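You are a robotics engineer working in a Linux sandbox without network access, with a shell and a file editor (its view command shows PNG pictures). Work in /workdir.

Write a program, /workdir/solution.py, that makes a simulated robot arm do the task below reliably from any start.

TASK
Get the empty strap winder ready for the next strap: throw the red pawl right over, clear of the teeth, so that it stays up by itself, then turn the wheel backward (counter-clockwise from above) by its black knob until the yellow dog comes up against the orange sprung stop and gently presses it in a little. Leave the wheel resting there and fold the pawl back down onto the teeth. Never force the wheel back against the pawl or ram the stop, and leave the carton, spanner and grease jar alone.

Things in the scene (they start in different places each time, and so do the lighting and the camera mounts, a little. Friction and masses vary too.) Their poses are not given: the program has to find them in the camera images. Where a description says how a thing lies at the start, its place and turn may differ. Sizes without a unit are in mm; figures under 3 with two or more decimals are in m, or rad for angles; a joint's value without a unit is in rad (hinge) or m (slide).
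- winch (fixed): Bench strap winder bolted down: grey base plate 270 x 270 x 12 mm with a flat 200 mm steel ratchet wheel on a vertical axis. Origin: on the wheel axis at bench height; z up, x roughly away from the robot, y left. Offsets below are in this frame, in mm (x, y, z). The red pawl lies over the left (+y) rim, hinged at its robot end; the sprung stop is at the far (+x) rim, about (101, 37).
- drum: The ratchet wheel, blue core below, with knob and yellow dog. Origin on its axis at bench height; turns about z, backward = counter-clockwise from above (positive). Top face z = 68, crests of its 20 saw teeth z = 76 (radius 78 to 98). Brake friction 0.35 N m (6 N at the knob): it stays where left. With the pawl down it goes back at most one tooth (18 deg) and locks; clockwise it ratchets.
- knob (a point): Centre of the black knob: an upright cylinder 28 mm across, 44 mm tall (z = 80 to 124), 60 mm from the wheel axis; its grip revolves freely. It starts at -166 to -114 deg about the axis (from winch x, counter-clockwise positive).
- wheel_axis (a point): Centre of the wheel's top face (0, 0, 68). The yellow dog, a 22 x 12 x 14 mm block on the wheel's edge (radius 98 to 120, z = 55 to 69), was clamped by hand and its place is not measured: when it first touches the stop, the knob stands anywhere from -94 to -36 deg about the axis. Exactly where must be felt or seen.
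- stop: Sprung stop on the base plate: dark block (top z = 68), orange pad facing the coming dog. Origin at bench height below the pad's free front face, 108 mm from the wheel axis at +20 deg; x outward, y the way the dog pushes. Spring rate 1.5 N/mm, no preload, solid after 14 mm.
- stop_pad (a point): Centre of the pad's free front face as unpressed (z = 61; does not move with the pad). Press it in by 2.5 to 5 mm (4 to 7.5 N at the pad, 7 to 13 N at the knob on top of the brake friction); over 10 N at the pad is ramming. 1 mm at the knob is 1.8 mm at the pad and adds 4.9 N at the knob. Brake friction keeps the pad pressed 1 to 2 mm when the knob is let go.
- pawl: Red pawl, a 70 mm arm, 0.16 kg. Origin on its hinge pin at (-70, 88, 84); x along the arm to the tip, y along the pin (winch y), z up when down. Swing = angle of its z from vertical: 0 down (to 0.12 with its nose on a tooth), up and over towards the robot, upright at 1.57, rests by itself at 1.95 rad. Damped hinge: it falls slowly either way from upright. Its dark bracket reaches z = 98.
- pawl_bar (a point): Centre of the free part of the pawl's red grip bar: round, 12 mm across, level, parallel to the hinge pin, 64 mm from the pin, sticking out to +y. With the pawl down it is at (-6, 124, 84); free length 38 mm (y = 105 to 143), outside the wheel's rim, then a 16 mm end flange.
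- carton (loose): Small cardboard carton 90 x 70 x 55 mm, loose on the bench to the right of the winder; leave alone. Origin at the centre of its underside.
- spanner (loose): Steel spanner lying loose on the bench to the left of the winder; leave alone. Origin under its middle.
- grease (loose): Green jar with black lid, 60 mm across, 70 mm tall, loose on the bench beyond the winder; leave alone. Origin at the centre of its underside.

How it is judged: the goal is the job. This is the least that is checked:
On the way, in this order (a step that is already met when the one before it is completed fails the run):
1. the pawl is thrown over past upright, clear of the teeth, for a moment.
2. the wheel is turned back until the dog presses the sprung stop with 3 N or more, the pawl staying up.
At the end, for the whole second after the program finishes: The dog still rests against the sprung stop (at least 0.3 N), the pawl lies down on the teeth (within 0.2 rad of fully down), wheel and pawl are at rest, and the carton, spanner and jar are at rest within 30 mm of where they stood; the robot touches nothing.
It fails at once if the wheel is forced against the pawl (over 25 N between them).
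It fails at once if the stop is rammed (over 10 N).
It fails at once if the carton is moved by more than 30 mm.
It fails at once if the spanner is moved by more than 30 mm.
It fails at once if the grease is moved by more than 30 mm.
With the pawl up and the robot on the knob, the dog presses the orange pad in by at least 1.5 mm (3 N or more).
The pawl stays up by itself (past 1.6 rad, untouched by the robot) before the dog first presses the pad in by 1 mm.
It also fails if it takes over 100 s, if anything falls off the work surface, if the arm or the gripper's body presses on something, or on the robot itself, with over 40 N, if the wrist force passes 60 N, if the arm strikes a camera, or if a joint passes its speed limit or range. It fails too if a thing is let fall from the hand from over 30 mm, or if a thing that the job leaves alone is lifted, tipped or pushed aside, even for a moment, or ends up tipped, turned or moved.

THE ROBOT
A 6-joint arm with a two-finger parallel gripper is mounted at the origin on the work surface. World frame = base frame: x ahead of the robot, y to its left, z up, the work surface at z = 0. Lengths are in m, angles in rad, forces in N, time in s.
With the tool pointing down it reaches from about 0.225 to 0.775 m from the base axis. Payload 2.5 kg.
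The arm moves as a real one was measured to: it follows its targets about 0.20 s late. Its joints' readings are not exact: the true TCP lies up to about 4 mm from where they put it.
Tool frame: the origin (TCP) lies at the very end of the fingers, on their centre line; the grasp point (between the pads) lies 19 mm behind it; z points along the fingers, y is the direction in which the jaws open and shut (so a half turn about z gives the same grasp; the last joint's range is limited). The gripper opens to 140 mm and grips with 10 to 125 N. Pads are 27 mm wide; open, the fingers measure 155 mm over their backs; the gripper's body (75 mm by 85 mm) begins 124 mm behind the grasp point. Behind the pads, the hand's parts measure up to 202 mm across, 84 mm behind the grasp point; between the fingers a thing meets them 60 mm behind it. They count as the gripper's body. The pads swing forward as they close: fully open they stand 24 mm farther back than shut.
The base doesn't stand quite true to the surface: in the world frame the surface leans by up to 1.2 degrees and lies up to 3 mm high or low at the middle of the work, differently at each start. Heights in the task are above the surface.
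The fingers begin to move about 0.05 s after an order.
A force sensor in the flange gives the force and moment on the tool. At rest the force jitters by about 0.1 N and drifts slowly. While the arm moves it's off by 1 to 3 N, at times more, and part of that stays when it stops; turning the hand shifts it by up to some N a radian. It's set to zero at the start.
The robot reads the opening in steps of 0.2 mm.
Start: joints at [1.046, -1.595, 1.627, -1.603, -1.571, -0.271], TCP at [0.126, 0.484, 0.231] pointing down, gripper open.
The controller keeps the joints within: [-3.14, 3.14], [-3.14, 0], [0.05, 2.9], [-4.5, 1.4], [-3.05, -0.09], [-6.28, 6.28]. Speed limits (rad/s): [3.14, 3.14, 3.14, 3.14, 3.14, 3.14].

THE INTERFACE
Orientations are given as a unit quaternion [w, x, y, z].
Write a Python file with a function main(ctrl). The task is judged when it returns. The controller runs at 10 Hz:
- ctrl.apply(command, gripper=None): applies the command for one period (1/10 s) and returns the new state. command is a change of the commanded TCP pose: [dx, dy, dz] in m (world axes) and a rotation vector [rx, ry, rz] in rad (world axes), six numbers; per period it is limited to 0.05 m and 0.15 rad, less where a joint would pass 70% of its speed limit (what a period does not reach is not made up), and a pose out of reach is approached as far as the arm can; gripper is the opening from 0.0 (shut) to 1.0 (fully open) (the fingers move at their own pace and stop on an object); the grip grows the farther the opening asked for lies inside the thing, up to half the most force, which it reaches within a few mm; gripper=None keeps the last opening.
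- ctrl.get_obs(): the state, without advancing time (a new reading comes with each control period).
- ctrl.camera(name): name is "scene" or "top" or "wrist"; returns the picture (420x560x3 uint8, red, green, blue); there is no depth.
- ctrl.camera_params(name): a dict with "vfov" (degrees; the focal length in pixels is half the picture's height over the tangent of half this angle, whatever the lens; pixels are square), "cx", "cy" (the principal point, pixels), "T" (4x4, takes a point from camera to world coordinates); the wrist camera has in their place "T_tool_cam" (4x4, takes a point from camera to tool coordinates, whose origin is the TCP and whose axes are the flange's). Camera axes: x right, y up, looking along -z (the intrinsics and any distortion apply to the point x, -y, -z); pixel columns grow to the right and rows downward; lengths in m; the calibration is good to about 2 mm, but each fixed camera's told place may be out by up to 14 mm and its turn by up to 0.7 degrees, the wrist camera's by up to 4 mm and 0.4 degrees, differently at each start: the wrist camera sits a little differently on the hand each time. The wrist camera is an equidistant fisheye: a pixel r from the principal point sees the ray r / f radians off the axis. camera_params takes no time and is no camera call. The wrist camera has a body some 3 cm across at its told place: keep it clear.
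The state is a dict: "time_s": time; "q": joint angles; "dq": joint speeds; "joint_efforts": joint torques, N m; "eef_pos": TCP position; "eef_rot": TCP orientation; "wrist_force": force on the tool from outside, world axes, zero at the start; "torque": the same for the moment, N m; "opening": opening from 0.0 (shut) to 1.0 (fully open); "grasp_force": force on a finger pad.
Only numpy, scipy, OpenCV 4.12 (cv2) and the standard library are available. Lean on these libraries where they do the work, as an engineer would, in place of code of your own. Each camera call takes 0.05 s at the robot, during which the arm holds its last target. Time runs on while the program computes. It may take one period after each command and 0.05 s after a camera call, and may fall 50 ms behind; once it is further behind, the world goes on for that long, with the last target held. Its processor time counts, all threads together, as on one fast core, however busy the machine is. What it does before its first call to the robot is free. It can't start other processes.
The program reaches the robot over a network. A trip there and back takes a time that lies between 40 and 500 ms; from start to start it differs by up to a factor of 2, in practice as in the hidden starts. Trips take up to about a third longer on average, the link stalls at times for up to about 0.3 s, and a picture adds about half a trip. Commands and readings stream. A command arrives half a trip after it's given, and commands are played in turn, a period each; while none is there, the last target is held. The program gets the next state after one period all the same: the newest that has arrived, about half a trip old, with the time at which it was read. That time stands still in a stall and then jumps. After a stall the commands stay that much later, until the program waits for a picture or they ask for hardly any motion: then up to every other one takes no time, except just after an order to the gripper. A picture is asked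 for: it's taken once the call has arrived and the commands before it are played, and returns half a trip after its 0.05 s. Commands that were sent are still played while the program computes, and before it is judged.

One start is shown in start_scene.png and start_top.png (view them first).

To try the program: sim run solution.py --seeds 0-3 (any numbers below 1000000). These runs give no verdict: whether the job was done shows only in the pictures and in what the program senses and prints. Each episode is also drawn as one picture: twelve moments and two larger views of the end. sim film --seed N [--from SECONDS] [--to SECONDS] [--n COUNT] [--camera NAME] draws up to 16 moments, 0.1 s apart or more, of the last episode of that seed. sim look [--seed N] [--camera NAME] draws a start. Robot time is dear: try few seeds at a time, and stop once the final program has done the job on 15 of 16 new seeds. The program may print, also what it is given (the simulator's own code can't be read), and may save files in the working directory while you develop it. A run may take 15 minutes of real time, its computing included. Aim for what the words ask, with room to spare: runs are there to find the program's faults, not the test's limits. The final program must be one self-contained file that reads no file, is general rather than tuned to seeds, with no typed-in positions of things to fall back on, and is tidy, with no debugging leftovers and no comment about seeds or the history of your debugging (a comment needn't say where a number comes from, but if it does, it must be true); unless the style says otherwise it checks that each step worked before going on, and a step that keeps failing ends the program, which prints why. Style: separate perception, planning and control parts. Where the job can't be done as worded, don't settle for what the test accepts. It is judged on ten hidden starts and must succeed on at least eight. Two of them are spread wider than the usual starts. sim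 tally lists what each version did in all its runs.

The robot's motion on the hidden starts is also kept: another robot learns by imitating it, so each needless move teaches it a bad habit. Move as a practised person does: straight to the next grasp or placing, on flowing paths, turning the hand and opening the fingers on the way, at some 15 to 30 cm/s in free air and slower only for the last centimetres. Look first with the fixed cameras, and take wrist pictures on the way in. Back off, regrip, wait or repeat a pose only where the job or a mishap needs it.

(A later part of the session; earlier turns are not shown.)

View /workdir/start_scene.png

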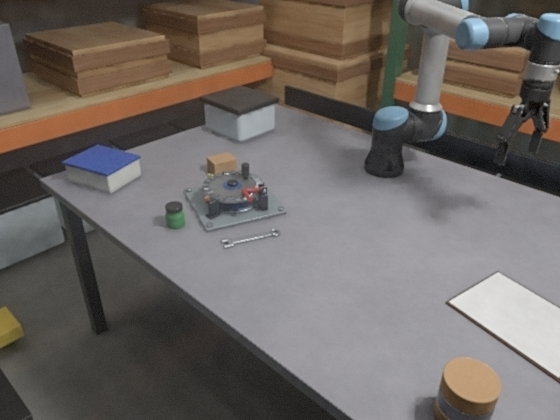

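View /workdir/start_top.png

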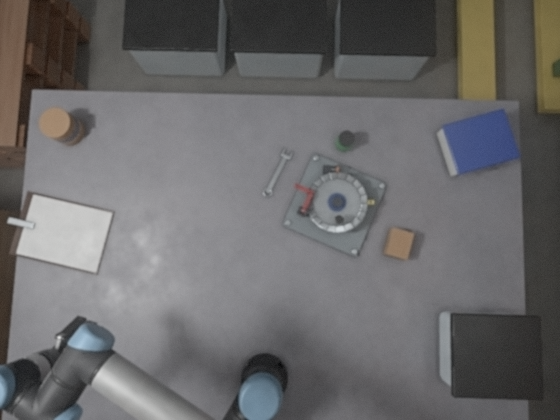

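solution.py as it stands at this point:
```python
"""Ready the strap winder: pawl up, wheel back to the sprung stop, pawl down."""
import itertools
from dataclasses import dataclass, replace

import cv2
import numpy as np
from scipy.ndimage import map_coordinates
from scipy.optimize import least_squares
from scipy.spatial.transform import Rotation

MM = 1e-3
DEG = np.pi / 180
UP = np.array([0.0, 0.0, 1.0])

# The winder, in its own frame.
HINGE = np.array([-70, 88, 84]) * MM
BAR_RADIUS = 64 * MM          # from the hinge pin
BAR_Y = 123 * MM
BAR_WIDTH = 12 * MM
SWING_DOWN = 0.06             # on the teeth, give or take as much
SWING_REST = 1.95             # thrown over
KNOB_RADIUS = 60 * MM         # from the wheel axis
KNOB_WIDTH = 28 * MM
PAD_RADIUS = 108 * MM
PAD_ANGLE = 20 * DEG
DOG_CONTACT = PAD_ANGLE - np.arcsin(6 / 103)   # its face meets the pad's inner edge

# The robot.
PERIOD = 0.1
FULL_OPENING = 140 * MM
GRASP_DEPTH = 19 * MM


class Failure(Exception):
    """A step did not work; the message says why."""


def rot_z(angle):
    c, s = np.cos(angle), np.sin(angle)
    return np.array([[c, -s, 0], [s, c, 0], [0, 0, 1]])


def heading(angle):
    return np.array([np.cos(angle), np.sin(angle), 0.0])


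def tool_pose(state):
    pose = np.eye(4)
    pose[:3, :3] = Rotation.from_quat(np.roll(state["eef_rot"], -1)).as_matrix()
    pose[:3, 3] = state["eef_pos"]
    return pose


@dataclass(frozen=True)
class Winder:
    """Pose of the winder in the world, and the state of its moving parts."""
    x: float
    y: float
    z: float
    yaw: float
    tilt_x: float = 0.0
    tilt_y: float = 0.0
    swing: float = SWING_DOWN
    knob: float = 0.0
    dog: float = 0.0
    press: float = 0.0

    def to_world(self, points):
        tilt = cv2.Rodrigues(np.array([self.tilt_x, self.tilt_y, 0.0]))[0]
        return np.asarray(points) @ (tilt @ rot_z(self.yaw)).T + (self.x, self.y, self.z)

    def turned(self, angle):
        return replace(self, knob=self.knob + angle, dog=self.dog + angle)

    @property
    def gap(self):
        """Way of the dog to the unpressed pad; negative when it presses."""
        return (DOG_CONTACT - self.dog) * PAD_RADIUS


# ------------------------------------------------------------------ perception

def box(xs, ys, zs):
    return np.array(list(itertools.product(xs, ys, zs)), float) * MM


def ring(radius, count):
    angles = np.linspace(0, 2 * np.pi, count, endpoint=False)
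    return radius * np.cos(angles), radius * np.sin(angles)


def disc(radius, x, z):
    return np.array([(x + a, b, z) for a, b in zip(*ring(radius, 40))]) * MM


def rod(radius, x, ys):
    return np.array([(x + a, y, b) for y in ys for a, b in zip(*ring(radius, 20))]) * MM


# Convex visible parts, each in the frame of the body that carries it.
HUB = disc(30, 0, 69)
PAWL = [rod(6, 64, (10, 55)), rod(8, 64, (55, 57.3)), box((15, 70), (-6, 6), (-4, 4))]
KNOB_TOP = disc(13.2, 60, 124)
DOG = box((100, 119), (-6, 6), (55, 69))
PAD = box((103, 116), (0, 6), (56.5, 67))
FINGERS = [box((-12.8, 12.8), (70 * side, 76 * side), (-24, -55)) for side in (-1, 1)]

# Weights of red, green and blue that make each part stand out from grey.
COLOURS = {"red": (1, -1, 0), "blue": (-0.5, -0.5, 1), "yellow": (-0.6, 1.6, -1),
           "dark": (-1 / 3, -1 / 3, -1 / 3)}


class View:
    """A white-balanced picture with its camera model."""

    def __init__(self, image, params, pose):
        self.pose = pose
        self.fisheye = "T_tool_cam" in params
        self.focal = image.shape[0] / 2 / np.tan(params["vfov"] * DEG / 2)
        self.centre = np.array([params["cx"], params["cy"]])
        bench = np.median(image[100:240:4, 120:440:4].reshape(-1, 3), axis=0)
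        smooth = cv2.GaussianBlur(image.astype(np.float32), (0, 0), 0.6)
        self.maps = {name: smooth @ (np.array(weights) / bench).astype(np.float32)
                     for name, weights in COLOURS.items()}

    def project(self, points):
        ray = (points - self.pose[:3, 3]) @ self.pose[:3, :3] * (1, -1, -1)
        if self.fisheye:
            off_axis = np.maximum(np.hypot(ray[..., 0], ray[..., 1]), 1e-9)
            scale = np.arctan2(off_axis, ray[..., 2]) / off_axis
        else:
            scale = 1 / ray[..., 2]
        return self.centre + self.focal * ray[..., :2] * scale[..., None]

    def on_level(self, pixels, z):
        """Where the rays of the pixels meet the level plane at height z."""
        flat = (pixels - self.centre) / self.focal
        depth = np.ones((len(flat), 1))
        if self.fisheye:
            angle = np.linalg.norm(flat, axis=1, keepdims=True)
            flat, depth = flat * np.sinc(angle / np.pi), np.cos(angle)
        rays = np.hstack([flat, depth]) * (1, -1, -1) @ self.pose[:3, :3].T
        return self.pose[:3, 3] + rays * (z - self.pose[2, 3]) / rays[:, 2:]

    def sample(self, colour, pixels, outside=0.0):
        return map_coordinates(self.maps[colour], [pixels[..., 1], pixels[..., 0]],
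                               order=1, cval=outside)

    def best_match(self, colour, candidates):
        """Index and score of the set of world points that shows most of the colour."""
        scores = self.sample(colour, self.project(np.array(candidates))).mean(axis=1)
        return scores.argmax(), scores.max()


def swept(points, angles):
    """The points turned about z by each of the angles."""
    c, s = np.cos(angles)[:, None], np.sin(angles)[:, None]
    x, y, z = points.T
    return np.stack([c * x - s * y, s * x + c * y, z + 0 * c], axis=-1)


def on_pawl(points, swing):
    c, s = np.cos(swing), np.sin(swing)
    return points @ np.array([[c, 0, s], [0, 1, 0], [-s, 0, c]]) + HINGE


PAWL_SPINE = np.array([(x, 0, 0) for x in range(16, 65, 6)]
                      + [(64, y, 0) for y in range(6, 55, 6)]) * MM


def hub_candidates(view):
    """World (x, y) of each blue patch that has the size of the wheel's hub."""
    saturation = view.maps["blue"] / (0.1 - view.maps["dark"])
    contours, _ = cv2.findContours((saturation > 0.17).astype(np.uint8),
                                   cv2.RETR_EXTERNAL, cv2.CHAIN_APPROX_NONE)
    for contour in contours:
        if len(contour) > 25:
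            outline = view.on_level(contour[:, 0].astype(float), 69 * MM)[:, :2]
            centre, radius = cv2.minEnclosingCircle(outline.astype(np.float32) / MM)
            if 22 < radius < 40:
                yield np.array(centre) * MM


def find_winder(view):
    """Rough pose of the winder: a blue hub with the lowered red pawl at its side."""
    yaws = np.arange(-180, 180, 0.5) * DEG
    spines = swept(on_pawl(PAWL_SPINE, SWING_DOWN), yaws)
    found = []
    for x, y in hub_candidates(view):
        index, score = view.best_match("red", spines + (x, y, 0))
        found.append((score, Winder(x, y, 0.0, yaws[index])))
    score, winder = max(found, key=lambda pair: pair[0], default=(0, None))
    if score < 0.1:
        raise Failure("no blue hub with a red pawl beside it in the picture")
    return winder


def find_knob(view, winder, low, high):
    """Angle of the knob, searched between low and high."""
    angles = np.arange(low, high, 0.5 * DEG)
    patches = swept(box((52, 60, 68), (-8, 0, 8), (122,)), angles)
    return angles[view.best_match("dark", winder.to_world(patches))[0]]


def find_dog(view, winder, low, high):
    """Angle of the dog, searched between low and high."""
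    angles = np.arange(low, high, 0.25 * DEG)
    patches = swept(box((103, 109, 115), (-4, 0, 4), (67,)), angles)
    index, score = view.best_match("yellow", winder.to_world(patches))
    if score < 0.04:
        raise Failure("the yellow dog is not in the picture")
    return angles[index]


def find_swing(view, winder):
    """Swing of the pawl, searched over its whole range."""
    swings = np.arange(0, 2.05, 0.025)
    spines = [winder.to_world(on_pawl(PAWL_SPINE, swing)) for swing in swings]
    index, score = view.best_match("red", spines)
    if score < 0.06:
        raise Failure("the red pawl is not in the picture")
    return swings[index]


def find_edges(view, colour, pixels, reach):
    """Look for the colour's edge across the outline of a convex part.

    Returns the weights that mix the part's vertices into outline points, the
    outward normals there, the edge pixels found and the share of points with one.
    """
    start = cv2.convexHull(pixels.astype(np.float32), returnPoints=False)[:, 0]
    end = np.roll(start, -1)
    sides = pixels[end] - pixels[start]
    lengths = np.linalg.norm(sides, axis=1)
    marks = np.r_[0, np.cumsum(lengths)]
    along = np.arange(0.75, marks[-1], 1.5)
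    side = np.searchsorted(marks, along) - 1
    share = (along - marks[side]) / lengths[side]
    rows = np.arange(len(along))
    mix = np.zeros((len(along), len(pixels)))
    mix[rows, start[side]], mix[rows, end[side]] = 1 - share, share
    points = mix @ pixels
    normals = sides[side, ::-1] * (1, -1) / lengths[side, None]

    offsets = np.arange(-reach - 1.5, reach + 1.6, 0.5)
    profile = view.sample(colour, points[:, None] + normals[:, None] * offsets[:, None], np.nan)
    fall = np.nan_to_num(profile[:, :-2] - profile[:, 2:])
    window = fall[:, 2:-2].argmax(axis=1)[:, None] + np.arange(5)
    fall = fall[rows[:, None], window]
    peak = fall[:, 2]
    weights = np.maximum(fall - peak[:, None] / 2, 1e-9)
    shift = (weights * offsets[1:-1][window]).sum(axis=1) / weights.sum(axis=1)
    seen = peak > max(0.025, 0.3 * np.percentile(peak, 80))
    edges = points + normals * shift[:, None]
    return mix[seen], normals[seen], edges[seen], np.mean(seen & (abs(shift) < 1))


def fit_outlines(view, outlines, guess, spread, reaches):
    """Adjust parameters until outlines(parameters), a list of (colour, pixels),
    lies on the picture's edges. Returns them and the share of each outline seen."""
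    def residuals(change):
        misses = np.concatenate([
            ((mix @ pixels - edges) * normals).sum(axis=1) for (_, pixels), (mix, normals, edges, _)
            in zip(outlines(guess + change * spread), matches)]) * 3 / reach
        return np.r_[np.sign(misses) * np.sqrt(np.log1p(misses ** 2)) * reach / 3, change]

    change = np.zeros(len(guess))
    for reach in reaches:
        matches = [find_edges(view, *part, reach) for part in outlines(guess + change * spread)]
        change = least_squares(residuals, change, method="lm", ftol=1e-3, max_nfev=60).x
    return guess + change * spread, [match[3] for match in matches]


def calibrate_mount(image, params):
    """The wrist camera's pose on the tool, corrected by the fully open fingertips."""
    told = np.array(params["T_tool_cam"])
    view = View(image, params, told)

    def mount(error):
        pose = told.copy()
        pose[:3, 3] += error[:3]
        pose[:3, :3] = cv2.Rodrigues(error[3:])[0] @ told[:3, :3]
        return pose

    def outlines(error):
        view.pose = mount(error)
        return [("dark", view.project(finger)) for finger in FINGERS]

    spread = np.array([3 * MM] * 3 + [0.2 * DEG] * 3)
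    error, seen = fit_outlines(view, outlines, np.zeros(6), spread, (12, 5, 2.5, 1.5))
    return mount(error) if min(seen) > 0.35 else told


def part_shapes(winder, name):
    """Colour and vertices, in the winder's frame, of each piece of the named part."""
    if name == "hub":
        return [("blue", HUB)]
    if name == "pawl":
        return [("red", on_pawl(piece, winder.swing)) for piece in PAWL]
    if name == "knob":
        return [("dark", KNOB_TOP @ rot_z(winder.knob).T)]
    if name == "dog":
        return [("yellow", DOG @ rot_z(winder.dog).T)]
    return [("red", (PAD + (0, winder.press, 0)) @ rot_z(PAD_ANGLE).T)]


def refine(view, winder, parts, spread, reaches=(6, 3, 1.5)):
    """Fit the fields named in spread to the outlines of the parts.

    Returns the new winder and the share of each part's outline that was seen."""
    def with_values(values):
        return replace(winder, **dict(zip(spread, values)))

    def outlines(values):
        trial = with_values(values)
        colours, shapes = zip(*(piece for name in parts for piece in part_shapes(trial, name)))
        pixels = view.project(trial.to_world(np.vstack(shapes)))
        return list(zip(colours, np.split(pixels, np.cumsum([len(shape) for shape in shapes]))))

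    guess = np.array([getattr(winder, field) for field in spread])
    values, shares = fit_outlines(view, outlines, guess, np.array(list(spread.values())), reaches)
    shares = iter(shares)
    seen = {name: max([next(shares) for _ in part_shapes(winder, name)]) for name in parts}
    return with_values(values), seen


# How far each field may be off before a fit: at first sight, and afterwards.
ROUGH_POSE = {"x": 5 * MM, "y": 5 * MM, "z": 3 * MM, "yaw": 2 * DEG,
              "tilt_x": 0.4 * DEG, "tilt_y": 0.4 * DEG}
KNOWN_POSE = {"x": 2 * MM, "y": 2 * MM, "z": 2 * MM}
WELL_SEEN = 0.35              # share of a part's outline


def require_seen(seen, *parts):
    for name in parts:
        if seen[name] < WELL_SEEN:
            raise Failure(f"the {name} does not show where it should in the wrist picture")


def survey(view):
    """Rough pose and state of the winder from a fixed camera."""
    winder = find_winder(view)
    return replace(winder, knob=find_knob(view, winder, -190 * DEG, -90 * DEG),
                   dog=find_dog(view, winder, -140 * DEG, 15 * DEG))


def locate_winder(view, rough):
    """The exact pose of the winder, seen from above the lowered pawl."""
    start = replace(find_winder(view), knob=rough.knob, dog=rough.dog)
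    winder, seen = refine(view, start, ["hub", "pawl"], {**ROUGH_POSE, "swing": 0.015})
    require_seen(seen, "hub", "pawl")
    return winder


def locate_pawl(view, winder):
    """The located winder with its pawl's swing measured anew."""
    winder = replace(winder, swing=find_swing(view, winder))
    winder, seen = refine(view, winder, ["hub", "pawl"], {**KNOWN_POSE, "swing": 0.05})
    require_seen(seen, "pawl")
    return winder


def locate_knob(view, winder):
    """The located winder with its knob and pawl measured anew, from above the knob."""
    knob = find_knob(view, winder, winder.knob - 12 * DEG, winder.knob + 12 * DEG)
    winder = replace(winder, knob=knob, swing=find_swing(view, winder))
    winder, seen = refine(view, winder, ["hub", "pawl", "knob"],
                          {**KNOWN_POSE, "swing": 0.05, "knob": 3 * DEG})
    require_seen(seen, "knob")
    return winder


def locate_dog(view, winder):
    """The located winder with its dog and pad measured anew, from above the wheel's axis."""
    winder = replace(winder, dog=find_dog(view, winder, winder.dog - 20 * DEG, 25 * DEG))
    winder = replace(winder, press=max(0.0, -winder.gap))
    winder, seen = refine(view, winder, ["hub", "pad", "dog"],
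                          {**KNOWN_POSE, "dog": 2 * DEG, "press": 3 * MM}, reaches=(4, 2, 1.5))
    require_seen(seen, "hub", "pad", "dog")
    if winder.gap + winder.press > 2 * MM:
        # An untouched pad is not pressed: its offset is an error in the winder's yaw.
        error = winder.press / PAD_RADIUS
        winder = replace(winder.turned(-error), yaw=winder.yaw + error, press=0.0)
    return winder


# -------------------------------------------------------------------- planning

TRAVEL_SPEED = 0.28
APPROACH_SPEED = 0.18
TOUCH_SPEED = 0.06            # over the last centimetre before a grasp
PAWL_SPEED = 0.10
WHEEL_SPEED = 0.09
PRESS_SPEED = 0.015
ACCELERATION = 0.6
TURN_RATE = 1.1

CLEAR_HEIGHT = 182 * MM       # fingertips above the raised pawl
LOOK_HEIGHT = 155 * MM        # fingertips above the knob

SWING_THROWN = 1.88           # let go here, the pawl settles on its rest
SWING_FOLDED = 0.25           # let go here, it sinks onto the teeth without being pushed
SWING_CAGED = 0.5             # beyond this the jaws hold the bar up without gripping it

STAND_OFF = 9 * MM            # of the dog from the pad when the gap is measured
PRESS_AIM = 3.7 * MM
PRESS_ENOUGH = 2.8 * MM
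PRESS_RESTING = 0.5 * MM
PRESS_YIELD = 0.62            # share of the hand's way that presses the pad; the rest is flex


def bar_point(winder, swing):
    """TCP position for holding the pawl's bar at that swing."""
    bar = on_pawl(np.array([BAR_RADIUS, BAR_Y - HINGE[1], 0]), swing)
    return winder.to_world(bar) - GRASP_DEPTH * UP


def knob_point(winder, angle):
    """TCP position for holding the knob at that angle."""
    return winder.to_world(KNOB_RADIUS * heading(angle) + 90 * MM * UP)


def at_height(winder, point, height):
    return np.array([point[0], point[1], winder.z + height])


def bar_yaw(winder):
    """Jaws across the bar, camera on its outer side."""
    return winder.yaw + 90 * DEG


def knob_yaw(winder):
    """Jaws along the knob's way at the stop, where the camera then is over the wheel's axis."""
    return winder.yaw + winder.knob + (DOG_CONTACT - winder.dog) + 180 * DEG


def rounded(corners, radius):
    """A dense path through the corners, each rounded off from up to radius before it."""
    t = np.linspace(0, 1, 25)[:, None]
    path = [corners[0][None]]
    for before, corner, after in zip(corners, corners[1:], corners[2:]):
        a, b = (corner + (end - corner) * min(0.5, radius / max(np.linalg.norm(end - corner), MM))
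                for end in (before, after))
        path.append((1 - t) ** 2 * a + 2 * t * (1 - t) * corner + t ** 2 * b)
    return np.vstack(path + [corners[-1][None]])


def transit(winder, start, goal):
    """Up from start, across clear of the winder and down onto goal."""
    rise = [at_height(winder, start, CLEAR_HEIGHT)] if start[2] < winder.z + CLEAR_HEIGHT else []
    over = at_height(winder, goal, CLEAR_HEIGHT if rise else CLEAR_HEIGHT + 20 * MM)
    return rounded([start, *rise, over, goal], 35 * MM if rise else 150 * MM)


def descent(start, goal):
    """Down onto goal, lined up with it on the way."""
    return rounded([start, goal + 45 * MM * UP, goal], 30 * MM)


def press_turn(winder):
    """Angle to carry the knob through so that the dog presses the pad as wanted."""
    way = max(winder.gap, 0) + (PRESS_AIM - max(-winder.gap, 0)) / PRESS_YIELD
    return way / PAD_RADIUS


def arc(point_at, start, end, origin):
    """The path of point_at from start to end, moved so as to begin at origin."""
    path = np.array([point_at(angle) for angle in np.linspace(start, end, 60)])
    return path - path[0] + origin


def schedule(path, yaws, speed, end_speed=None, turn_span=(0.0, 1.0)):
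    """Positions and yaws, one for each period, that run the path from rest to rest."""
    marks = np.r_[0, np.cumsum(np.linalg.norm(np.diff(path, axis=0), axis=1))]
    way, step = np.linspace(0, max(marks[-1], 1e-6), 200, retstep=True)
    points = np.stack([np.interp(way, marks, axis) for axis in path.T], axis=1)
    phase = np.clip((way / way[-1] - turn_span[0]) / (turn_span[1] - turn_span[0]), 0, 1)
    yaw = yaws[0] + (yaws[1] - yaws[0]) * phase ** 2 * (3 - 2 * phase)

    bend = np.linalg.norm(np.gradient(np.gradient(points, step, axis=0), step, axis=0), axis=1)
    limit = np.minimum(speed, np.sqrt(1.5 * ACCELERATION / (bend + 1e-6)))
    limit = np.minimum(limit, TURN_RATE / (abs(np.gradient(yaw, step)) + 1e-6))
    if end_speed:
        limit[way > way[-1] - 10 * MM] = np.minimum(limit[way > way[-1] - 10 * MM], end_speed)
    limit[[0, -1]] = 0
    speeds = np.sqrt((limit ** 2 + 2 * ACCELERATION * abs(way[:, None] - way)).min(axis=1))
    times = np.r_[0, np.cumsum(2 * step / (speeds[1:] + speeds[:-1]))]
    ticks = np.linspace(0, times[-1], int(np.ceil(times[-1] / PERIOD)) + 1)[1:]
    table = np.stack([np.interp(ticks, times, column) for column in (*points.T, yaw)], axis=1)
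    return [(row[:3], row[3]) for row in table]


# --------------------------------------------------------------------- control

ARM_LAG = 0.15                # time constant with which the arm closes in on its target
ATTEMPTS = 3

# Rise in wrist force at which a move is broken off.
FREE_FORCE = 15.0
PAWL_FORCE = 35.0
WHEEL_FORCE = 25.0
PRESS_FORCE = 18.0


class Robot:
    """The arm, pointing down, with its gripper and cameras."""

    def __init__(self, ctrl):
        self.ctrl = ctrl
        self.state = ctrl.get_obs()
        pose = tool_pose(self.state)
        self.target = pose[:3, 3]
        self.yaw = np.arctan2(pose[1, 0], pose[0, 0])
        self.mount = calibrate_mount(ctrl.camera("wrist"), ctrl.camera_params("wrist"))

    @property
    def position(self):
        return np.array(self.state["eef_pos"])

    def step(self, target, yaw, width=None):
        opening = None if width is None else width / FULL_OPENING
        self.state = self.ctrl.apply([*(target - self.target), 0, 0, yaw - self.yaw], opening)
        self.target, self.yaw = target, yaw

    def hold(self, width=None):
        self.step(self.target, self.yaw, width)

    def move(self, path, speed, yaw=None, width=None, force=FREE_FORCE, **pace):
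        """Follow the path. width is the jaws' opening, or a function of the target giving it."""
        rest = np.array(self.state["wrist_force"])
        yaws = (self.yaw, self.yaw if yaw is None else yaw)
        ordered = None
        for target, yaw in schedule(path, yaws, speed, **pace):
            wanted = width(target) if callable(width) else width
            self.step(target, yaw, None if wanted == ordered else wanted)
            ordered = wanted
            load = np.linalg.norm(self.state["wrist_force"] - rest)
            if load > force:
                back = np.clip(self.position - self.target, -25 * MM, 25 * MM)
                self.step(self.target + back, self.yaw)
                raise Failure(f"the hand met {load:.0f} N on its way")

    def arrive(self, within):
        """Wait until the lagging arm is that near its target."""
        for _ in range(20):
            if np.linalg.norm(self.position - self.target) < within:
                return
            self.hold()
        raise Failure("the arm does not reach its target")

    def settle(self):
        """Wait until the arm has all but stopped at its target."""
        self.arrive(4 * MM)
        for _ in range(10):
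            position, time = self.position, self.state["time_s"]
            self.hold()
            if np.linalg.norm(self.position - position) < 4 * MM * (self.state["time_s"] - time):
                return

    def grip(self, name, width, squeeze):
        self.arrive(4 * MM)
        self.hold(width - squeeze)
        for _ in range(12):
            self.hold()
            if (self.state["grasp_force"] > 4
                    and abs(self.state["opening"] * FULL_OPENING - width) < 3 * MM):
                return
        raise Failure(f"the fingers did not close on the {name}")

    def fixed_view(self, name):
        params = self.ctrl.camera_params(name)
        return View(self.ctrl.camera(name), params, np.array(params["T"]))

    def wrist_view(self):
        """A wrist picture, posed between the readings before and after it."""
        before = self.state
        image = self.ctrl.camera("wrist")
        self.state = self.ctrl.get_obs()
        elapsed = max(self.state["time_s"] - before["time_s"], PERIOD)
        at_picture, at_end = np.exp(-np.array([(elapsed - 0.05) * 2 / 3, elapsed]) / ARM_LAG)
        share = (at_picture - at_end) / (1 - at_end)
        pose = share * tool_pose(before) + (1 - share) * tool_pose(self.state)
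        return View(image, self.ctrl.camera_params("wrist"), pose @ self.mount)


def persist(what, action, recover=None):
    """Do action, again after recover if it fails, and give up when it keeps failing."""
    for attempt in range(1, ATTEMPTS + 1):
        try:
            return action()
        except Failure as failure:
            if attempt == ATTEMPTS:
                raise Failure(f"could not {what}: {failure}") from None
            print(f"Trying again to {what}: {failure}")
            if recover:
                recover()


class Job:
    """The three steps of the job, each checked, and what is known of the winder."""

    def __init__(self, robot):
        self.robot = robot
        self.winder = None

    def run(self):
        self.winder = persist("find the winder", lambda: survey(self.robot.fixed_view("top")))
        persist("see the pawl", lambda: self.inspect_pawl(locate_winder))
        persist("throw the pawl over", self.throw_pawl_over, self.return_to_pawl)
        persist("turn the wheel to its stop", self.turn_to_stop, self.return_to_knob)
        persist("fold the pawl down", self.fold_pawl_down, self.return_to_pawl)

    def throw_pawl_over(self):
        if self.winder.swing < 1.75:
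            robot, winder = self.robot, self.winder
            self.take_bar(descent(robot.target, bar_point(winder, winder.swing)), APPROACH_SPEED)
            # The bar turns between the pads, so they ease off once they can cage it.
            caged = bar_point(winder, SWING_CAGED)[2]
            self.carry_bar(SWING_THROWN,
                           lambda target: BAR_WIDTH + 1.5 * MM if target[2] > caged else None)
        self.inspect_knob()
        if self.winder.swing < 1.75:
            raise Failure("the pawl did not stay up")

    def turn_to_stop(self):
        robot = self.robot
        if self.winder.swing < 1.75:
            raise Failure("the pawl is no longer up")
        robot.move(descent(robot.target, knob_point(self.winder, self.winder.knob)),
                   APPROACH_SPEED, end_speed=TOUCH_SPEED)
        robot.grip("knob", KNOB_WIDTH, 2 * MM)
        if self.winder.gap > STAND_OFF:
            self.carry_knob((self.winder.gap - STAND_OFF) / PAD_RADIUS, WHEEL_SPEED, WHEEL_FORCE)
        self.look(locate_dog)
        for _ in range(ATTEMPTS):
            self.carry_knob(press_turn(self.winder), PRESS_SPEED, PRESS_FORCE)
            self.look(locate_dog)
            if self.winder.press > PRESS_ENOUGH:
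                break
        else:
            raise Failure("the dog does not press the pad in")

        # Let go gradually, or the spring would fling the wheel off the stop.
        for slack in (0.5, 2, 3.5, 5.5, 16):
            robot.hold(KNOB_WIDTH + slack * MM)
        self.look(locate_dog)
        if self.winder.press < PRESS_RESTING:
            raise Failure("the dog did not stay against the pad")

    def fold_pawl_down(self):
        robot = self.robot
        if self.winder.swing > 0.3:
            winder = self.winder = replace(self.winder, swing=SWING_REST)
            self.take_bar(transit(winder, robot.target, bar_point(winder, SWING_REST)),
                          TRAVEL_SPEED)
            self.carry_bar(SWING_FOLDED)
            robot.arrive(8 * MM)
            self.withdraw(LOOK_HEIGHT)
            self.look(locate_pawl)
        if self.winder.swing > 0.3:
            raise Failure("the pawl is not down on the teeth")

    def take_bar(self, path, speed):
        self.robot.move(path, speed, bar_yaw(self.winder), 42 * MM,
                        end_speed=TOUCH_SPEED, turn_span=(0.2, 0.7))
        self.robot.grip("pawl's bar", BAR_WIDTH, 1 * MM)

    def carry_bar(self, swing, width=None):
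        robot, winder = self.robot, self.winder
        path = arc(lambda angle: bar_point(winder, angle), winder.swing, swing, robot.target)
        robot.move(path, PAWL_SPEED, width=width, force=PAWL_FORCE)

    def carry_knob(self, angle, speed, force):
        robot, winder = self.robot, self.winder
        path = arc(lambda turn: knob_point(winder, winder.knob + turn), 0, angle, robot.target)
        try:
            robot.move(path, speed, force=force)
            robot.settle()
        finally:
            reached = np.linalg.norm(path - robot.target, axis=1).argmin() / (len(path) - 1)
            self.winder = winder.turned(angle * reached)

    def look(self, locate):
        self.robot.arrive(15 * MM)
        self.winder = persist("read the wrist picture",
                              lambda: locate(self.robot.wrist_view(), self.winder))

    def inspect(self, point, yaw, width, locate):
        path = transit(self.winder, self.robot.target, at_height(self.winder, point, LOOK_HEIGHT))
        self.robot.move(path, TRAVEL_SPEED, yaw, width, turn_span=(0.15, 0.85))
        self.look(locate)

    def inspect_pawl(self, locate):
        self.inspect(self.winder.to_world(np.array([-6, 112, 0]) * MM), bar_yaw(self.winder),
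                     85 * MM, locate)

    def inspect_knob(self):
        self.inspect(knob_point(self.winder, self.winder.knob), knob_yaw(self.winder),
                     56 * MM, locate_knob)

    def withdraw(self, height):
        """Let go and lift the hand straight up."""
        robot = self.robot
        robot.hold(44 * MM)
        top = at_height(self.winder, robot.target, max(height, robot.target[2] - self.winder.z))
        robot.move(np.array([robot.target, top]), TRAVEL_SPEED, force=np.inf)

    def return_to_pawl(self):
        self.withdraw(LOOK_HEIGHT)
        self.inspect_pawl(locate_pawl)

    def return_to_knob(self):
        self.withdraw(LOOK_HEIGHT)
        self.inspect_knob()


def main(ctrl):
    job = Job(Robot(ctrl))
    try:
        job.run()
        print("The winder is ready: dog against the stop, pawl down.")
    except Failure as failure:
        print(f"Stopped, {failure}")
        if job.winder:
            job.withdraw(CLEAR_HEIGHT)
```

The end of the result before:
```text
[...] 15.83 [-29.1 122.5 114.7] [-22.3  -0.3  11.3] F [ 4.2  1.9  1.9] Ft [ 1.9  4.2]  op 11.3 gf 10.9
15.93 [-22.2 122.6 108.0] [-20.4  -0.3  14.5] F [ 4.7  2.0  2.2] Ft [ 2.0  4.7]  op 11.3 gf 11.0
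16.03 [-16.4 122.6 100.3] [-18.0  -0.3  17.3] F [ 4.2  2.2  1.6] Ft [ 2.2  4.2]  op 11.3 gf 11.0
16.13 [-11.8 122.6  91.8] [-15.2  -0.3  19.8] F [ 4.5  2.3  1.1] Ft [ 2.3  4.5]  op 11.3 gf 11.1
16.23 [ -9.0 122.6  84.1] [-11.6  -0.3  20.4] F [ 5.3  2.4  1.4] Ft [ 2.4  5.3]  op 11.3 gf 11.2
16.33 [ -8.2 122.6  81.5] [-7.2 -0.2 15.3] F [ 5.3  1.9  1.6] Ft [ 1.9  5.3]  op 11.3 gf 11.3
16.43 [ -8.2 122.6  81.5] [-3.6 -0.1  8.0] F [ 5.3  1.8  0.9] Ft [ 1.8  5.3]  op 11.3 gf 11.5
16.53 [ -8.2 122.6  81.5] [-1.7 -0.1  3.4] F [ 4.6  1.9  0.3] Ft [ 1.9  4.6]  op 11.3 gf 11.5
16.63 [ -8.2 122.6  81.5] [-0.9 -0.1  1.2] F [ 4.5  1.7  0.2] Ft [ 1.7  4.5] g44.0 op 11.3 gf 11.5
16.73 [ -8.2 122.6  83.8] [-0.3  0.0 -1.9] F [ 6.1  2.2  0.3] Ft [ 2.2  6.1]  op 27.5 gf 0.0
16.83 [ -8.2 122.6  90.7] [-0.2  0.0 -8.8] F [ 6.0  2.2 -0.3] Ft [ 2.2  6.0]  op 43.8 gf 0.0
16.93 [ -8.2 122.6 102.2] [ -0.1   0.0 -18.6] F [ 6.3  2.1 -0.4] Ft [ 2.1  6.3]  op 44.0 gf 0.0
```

```bash
cd /workdir; python3 - <<'E'
s=open('solution.py').read()
def rep(a,b):
    global s
    assert s.count(a)==1,a
    s=s.replace(a,b)
rep("GRASP_DEPTH = 19 * MM\n","")
rep("SWING_REST = 1.95             # thrown over\n","")
a=s.index('SWING_THROWN ='); b=s.index('def bar_point')
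s=s[:a]+'''SWING_THROWN = 1.88           # let go here, the pawl settles on its rest
SWING_TAKEN = 1.92            # gripped here, it is not squeezed against its rest
SWING_FOLDED = 0.25           # let go here, it sinks onto the teeth without being pushed
SWING_CAGED = 0.5             # beyond this the jaws hold the bar up without gripping it
BAR_DEPTH = 26 * MM           # of the bar behind the fingertips
BAR_ROLL = 10 * MM            # per radian: the rising bar rolls down the pad that pushes it
JAW_SKEW = 35 * DEG           # most that the jaws may stand off the knob's way

STAND_OFF = 9 * MM            # of the dog from the pad when the gap is measured
PRESS_AIM = 3.8 * MM
PRESS_ENOUGH = 2.8 * MM
PRESS_RESTING = 0.5 * MM
BRAKE_FORCE = 6.0             # at the knob
STOP_STIFFNESS = 4.9 / MM     # at the knob
FINGER_FLEX = 0.04 * MM       # per newton


'''+s[b:]
rep('''    return winder.to_world(bar) - GRASP_DEPTH * UP
''','''    return winder.to_world(bar) - BAR_DEPTH * UP


def throw_point(winder, swing):
    """Like bar_point, but climbing ahead of the rolling bar so that it cannot wedge."""
    return bar_point(winder, swing) + BAR_ROLL * (np.clip(swing, 0.3, 1.5) - 0.3) * UP
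''')
a=s.index('def knob_yaw'); b=s.index('def rounded')
s=s[:a]+'''def knob_yaw(winder):
    """Jaws facing along the knob's way, exactly so at the stop; camera over the wheel."""
    return winder.yaw + winder.knob + 180 * DEG + np.clip(DOG_CONTACT - winder.dog, 0, JAW_SKEW)


'''+s[b:]
a=s.index('def press_turn'); b=s.index('def arc(')
s=s[:a]+'''def press_turn(winder, arm_flex):
    """Angle to carry the hand through so that the dog presses the pad as wanted.

    arm_flex is how far the arm yields per newton; that much of its way is lost."""
    stretch = 1 + STOP_STIFFNESS * (arm_flex + FINGER_FLEX)
    return (max(winder.gap, 0) + (PRESS_AIM - max(-winder.gap, 0)) * stretch) / PAD_RADIUS


'''+s[b:]
rep('''        self.arrive(4 * MM)
        for _ in range(10):
''','''        self.hold()
        self.hold()
        self.arrive(4 * MM)
        for _ in range(10):
''')
a=s.index('    def grip('); b=s.index('    def fixed_view')
s=s[:a]+'''    def grip(self, width):
        """Close lightly on a thing of that width; says whether it is there."""
        self.hold(width - 1 * MM)
        for _ in range(12):
            self.hold()
            if (self.state["grasp_force"] > 2
                    and abs(self.state["opening"] * FULL_OPENING - width) < 3 * MM):
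                return True
        return False

'''+s[b:]
a=s.index('    def throw_pawl_over'); b=s.index('    def look(')
s=s[:a]+'''    def throw_pawl_over(self):
        robot, winder = self.robot, self.winder
        if winder.swing < 1.75:
            self.take_bar(descent(robot.target, bar_point(winder, winder.swing)), APPROACH_SPEED)
            path = arc(lambda swing: throw_point(winder, swing),
                       winder.swing, SWING_THROWN, robot.target)
            # The bar turns between the pads, so they ease off once they can cage it.
            caged = throw_point(winder, SWING_CAGED)[2]
            robot.move(path, PAWL_SPEED, force=PAWL_FORCE,
                       width=lambda target: BAR_WIDTH + 2 * MM if target[2] > caged else None)
        self.inspect_knob()
        if self.winder.swing < 1.75:
            raise Failure("the pawl did not stay up")

    def turn_to_stop(self):
        robot = self.robot
        if self.winder.swing < 1.75:
            raise Failure("the pawl is no longer up")
        robot.move(descent(robot.target, knob_point(self.winder, self.winder.knob)),
                   APPROACH_SPEED, end_speed=TOUCH_SPEED)
        # Held with a little play, the knob rolls on the pads and the stiff arm cannot bind it.
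        robot.arrive(15 * MM)
        robot.hold(KNOB_WIDTH + 1 * MM)
        if self.winder.gap > STAND_OFF:
            self.carry_knob((self.winder.gap - STAND_OFF) / PAD_RADIUS, WHEEL_SPEED, WHEEL_FORCE)
        self.look(locate_dog)
        self.press_stop()

        # Let go gradually, or the spring would fling the wheel off the stop.
        for play in (2.5, 4, 6, 16):
            robot.hold(KNOB_WIDTH + play * MM)
        self.look(locate_dog)
        if self.winder.press < PRESS_RESTING:
            raise Failure("the dog did not stay against the pad")

    def press_stop(self):
        robot = self.robot
        behind = (robot.target - robot.position) @ heading(robot.yaw - 90 * DEG)
        arm_flex = np.clip(behind / BRAKE_FORCE, 0.04 * MM, 0.18 * MM)
        for _ in range(ATTEMPTS):
            self.carry_knob(press_turn(self.winder, arm_flex), PRESS_SPEED, PRESS_FORCE)
            self.look(locate_dog)
            if self.winder.press > PRESS_ENOUGH:
                return
        raise Failure("the dog does not press the pad in")

    def fold_pawl_down(self):
        robot, winder = self.robot, self.winder
        if winder.swing > 0.3:
            self.take_bar(transit(winder, robot.target, bar_point(winder, SWING_TAKEN)),
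                          TRAVEL_SPEED)
            path = arc(lambda swing: bar_point(winder, swing),
                       SWING_TAKEN, SWING_FOLDED, robot.target)
            robot.move(path, PAWL_SPEED, force=PAWL_FORCE)
            robot.arrive(10 * MM)
            self.withdraw(LOOK_HEIGHT)
            self.look(locate_pawl)
        if self.winder.swing > 0.3:
            raise Failure("the pawl is not down on the teeth")

    def take_bar(self, path, speed):
        self.robot.move(path, speed, bar_yaw(self.winder), 42 * MM,
                        end_speed=TOUCH_SPEED, turn_span=(0.2, 0.7))
        self.robot.arrive(5 * MM)
        if not self.robot.grip(BAR_WIDTH):
            raise Failure("the fingers did not close on the pawl's bar")

    def carry_knob(self, angle, speed, force):
        robot, winder = self.robot, self.winder
        path = arc(lambda turn: knob_point(winder, winder.knob + turn), 0, angle, robot.target)
        yaw = knob_yaw(winder.turned(angle)) if winder.gap > 2 * STAND_OFF else None
        try:
            robot.move(path, speed, yaw, force=force)
            robot.settle()
        finally:
            reached = np.linalg.norm(path - robot.target, axis=1).argmin() / (len(path) - 1)
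            self.winder = winder.turned(angle * reached)

'''+s[b:]
open('solution.py','w').write(s)
E
cat solution.py dev/logger.py > dev/run.py; sim run dev/run.py --seeds 1,3
```

```text
seed 1: ran (19.89 s)
  peaks (forces smoothed over 0.04 s; joint_speed as a share of its limit): {'wrist_N': 17.37, 'joint_speed': 0.47}
  printed:
      0.3 survey xyz 574.7 222.2 0.0 yaw 49.00 tilt 0.00 0.00 sw 0.060 knob -149.00 dog -72.75 gap 168.53 press 0.00
      2.9 locate_winder xyz 588.3 203.5 1.1 yaw 49.53 tilt 0.04 0.12 sw 0.075 knob -149.00 dog -72.75 gap 168.53 press 0.00
      7.4 locate_knob xyz 587.6 203.2 1.1 yaw 49.53 tilt 0.04 0.12 sw 1.940 knob -150.06 dog -72.75 gap 168.53 press 0.00
     10.3 locate_dog xyz 588.1 203.2 1.3 yaw 49.50 tilt 0.04 0.12 sw 1.940 knob -65.40 dog 10.34 gap 11.91 press 0.00
     11.6 locate_dog xyz 588.1 203.4 1.5 yaw 49.50 tilt 0.04 0.12 sw 1.940 knob -55.10 dog 18.69 gap -3.82 press 3.62
     12.1 locate_dog xyz 588.1 203.0 1.5 yaw 49.50 tilt 0.04 0.12 sw 1.940 knob -55.10 dog 18.20 gap -2.90 press 2.80
     17.3 locate_pawl xyz 588.1 203.4 0.8 yaw 49.50 tilt 0.04 0.12 sw 0.086 knob -55.10 dog 18.20 gap -2.90 press 2.80
    The winder is ready: dog against the stop, pawl down.
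    data/r_384713.pkl
seed 3: ran (21.74 s)
  peaks (forces smoothed over 0.04 s; joint_speed as a share of its limit): {'wrist_N': 17.75, 'joint_speed': 0.39}
  printed:
      0.3 survey xyz 517.9 -133.0 0.0 yaw 16.50 tilt 0.00 0.00 sw 0.060 knob -162.50 dog -83.25 gap 188.33 press 0.00
      3.6 locate_winder xyz 518.8 -122.1 0.1 yaw 16.70 tilt -0.21 -0.27 sw 0.060 knob -162.50 dog -83.25 gap 188.33 press 0.00
      8.5 locate_knob xyz 518.2 -123.3 -2.3 yaw 16.70 tilt -0.21 -0.27 sw 1.950 knob -162.03 dog -83.25 gap 188.33 press 0.00
     11.7 locate_dog xyz 519.0 -123.2 -1.1 yaw 16.63 tilt -0.21 -0.27 sw 1.950 knob -66.82 dog 10.22 gap 12.14 press 0.00
     13.1 locate_dog xyz 519.1 -123.0 -1.1 yaw 16.63 tilt -0.21 -0.27 sw 1.950 knob -56.72 dog 18.61 gap -3.68 press 3.48
     13.7 locate_dog xyz 519.0 -123.3 -0.9 yaw 16.63 tilt -0.21 -0.27 sw 1.950 knob -56.72 dog 18.14 gap -2.80 press 2.59
     19.1 locate_pawl xyz 518.9 -122.6 -1.6 yaw 16.63 tilt -0.21 -0.27 sw 0.085 knob -56.72 dog 18.14 gap -2.80 press 2.59
    The winder is ready: dog against the stop, pawl down.
    data/r_362720.pkl
seed 1 drawn, picture: /workdir/pics/film_13_1.png
seed 3 drawn, picture: /workdir/pics/film_13_3.png
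2 run
```

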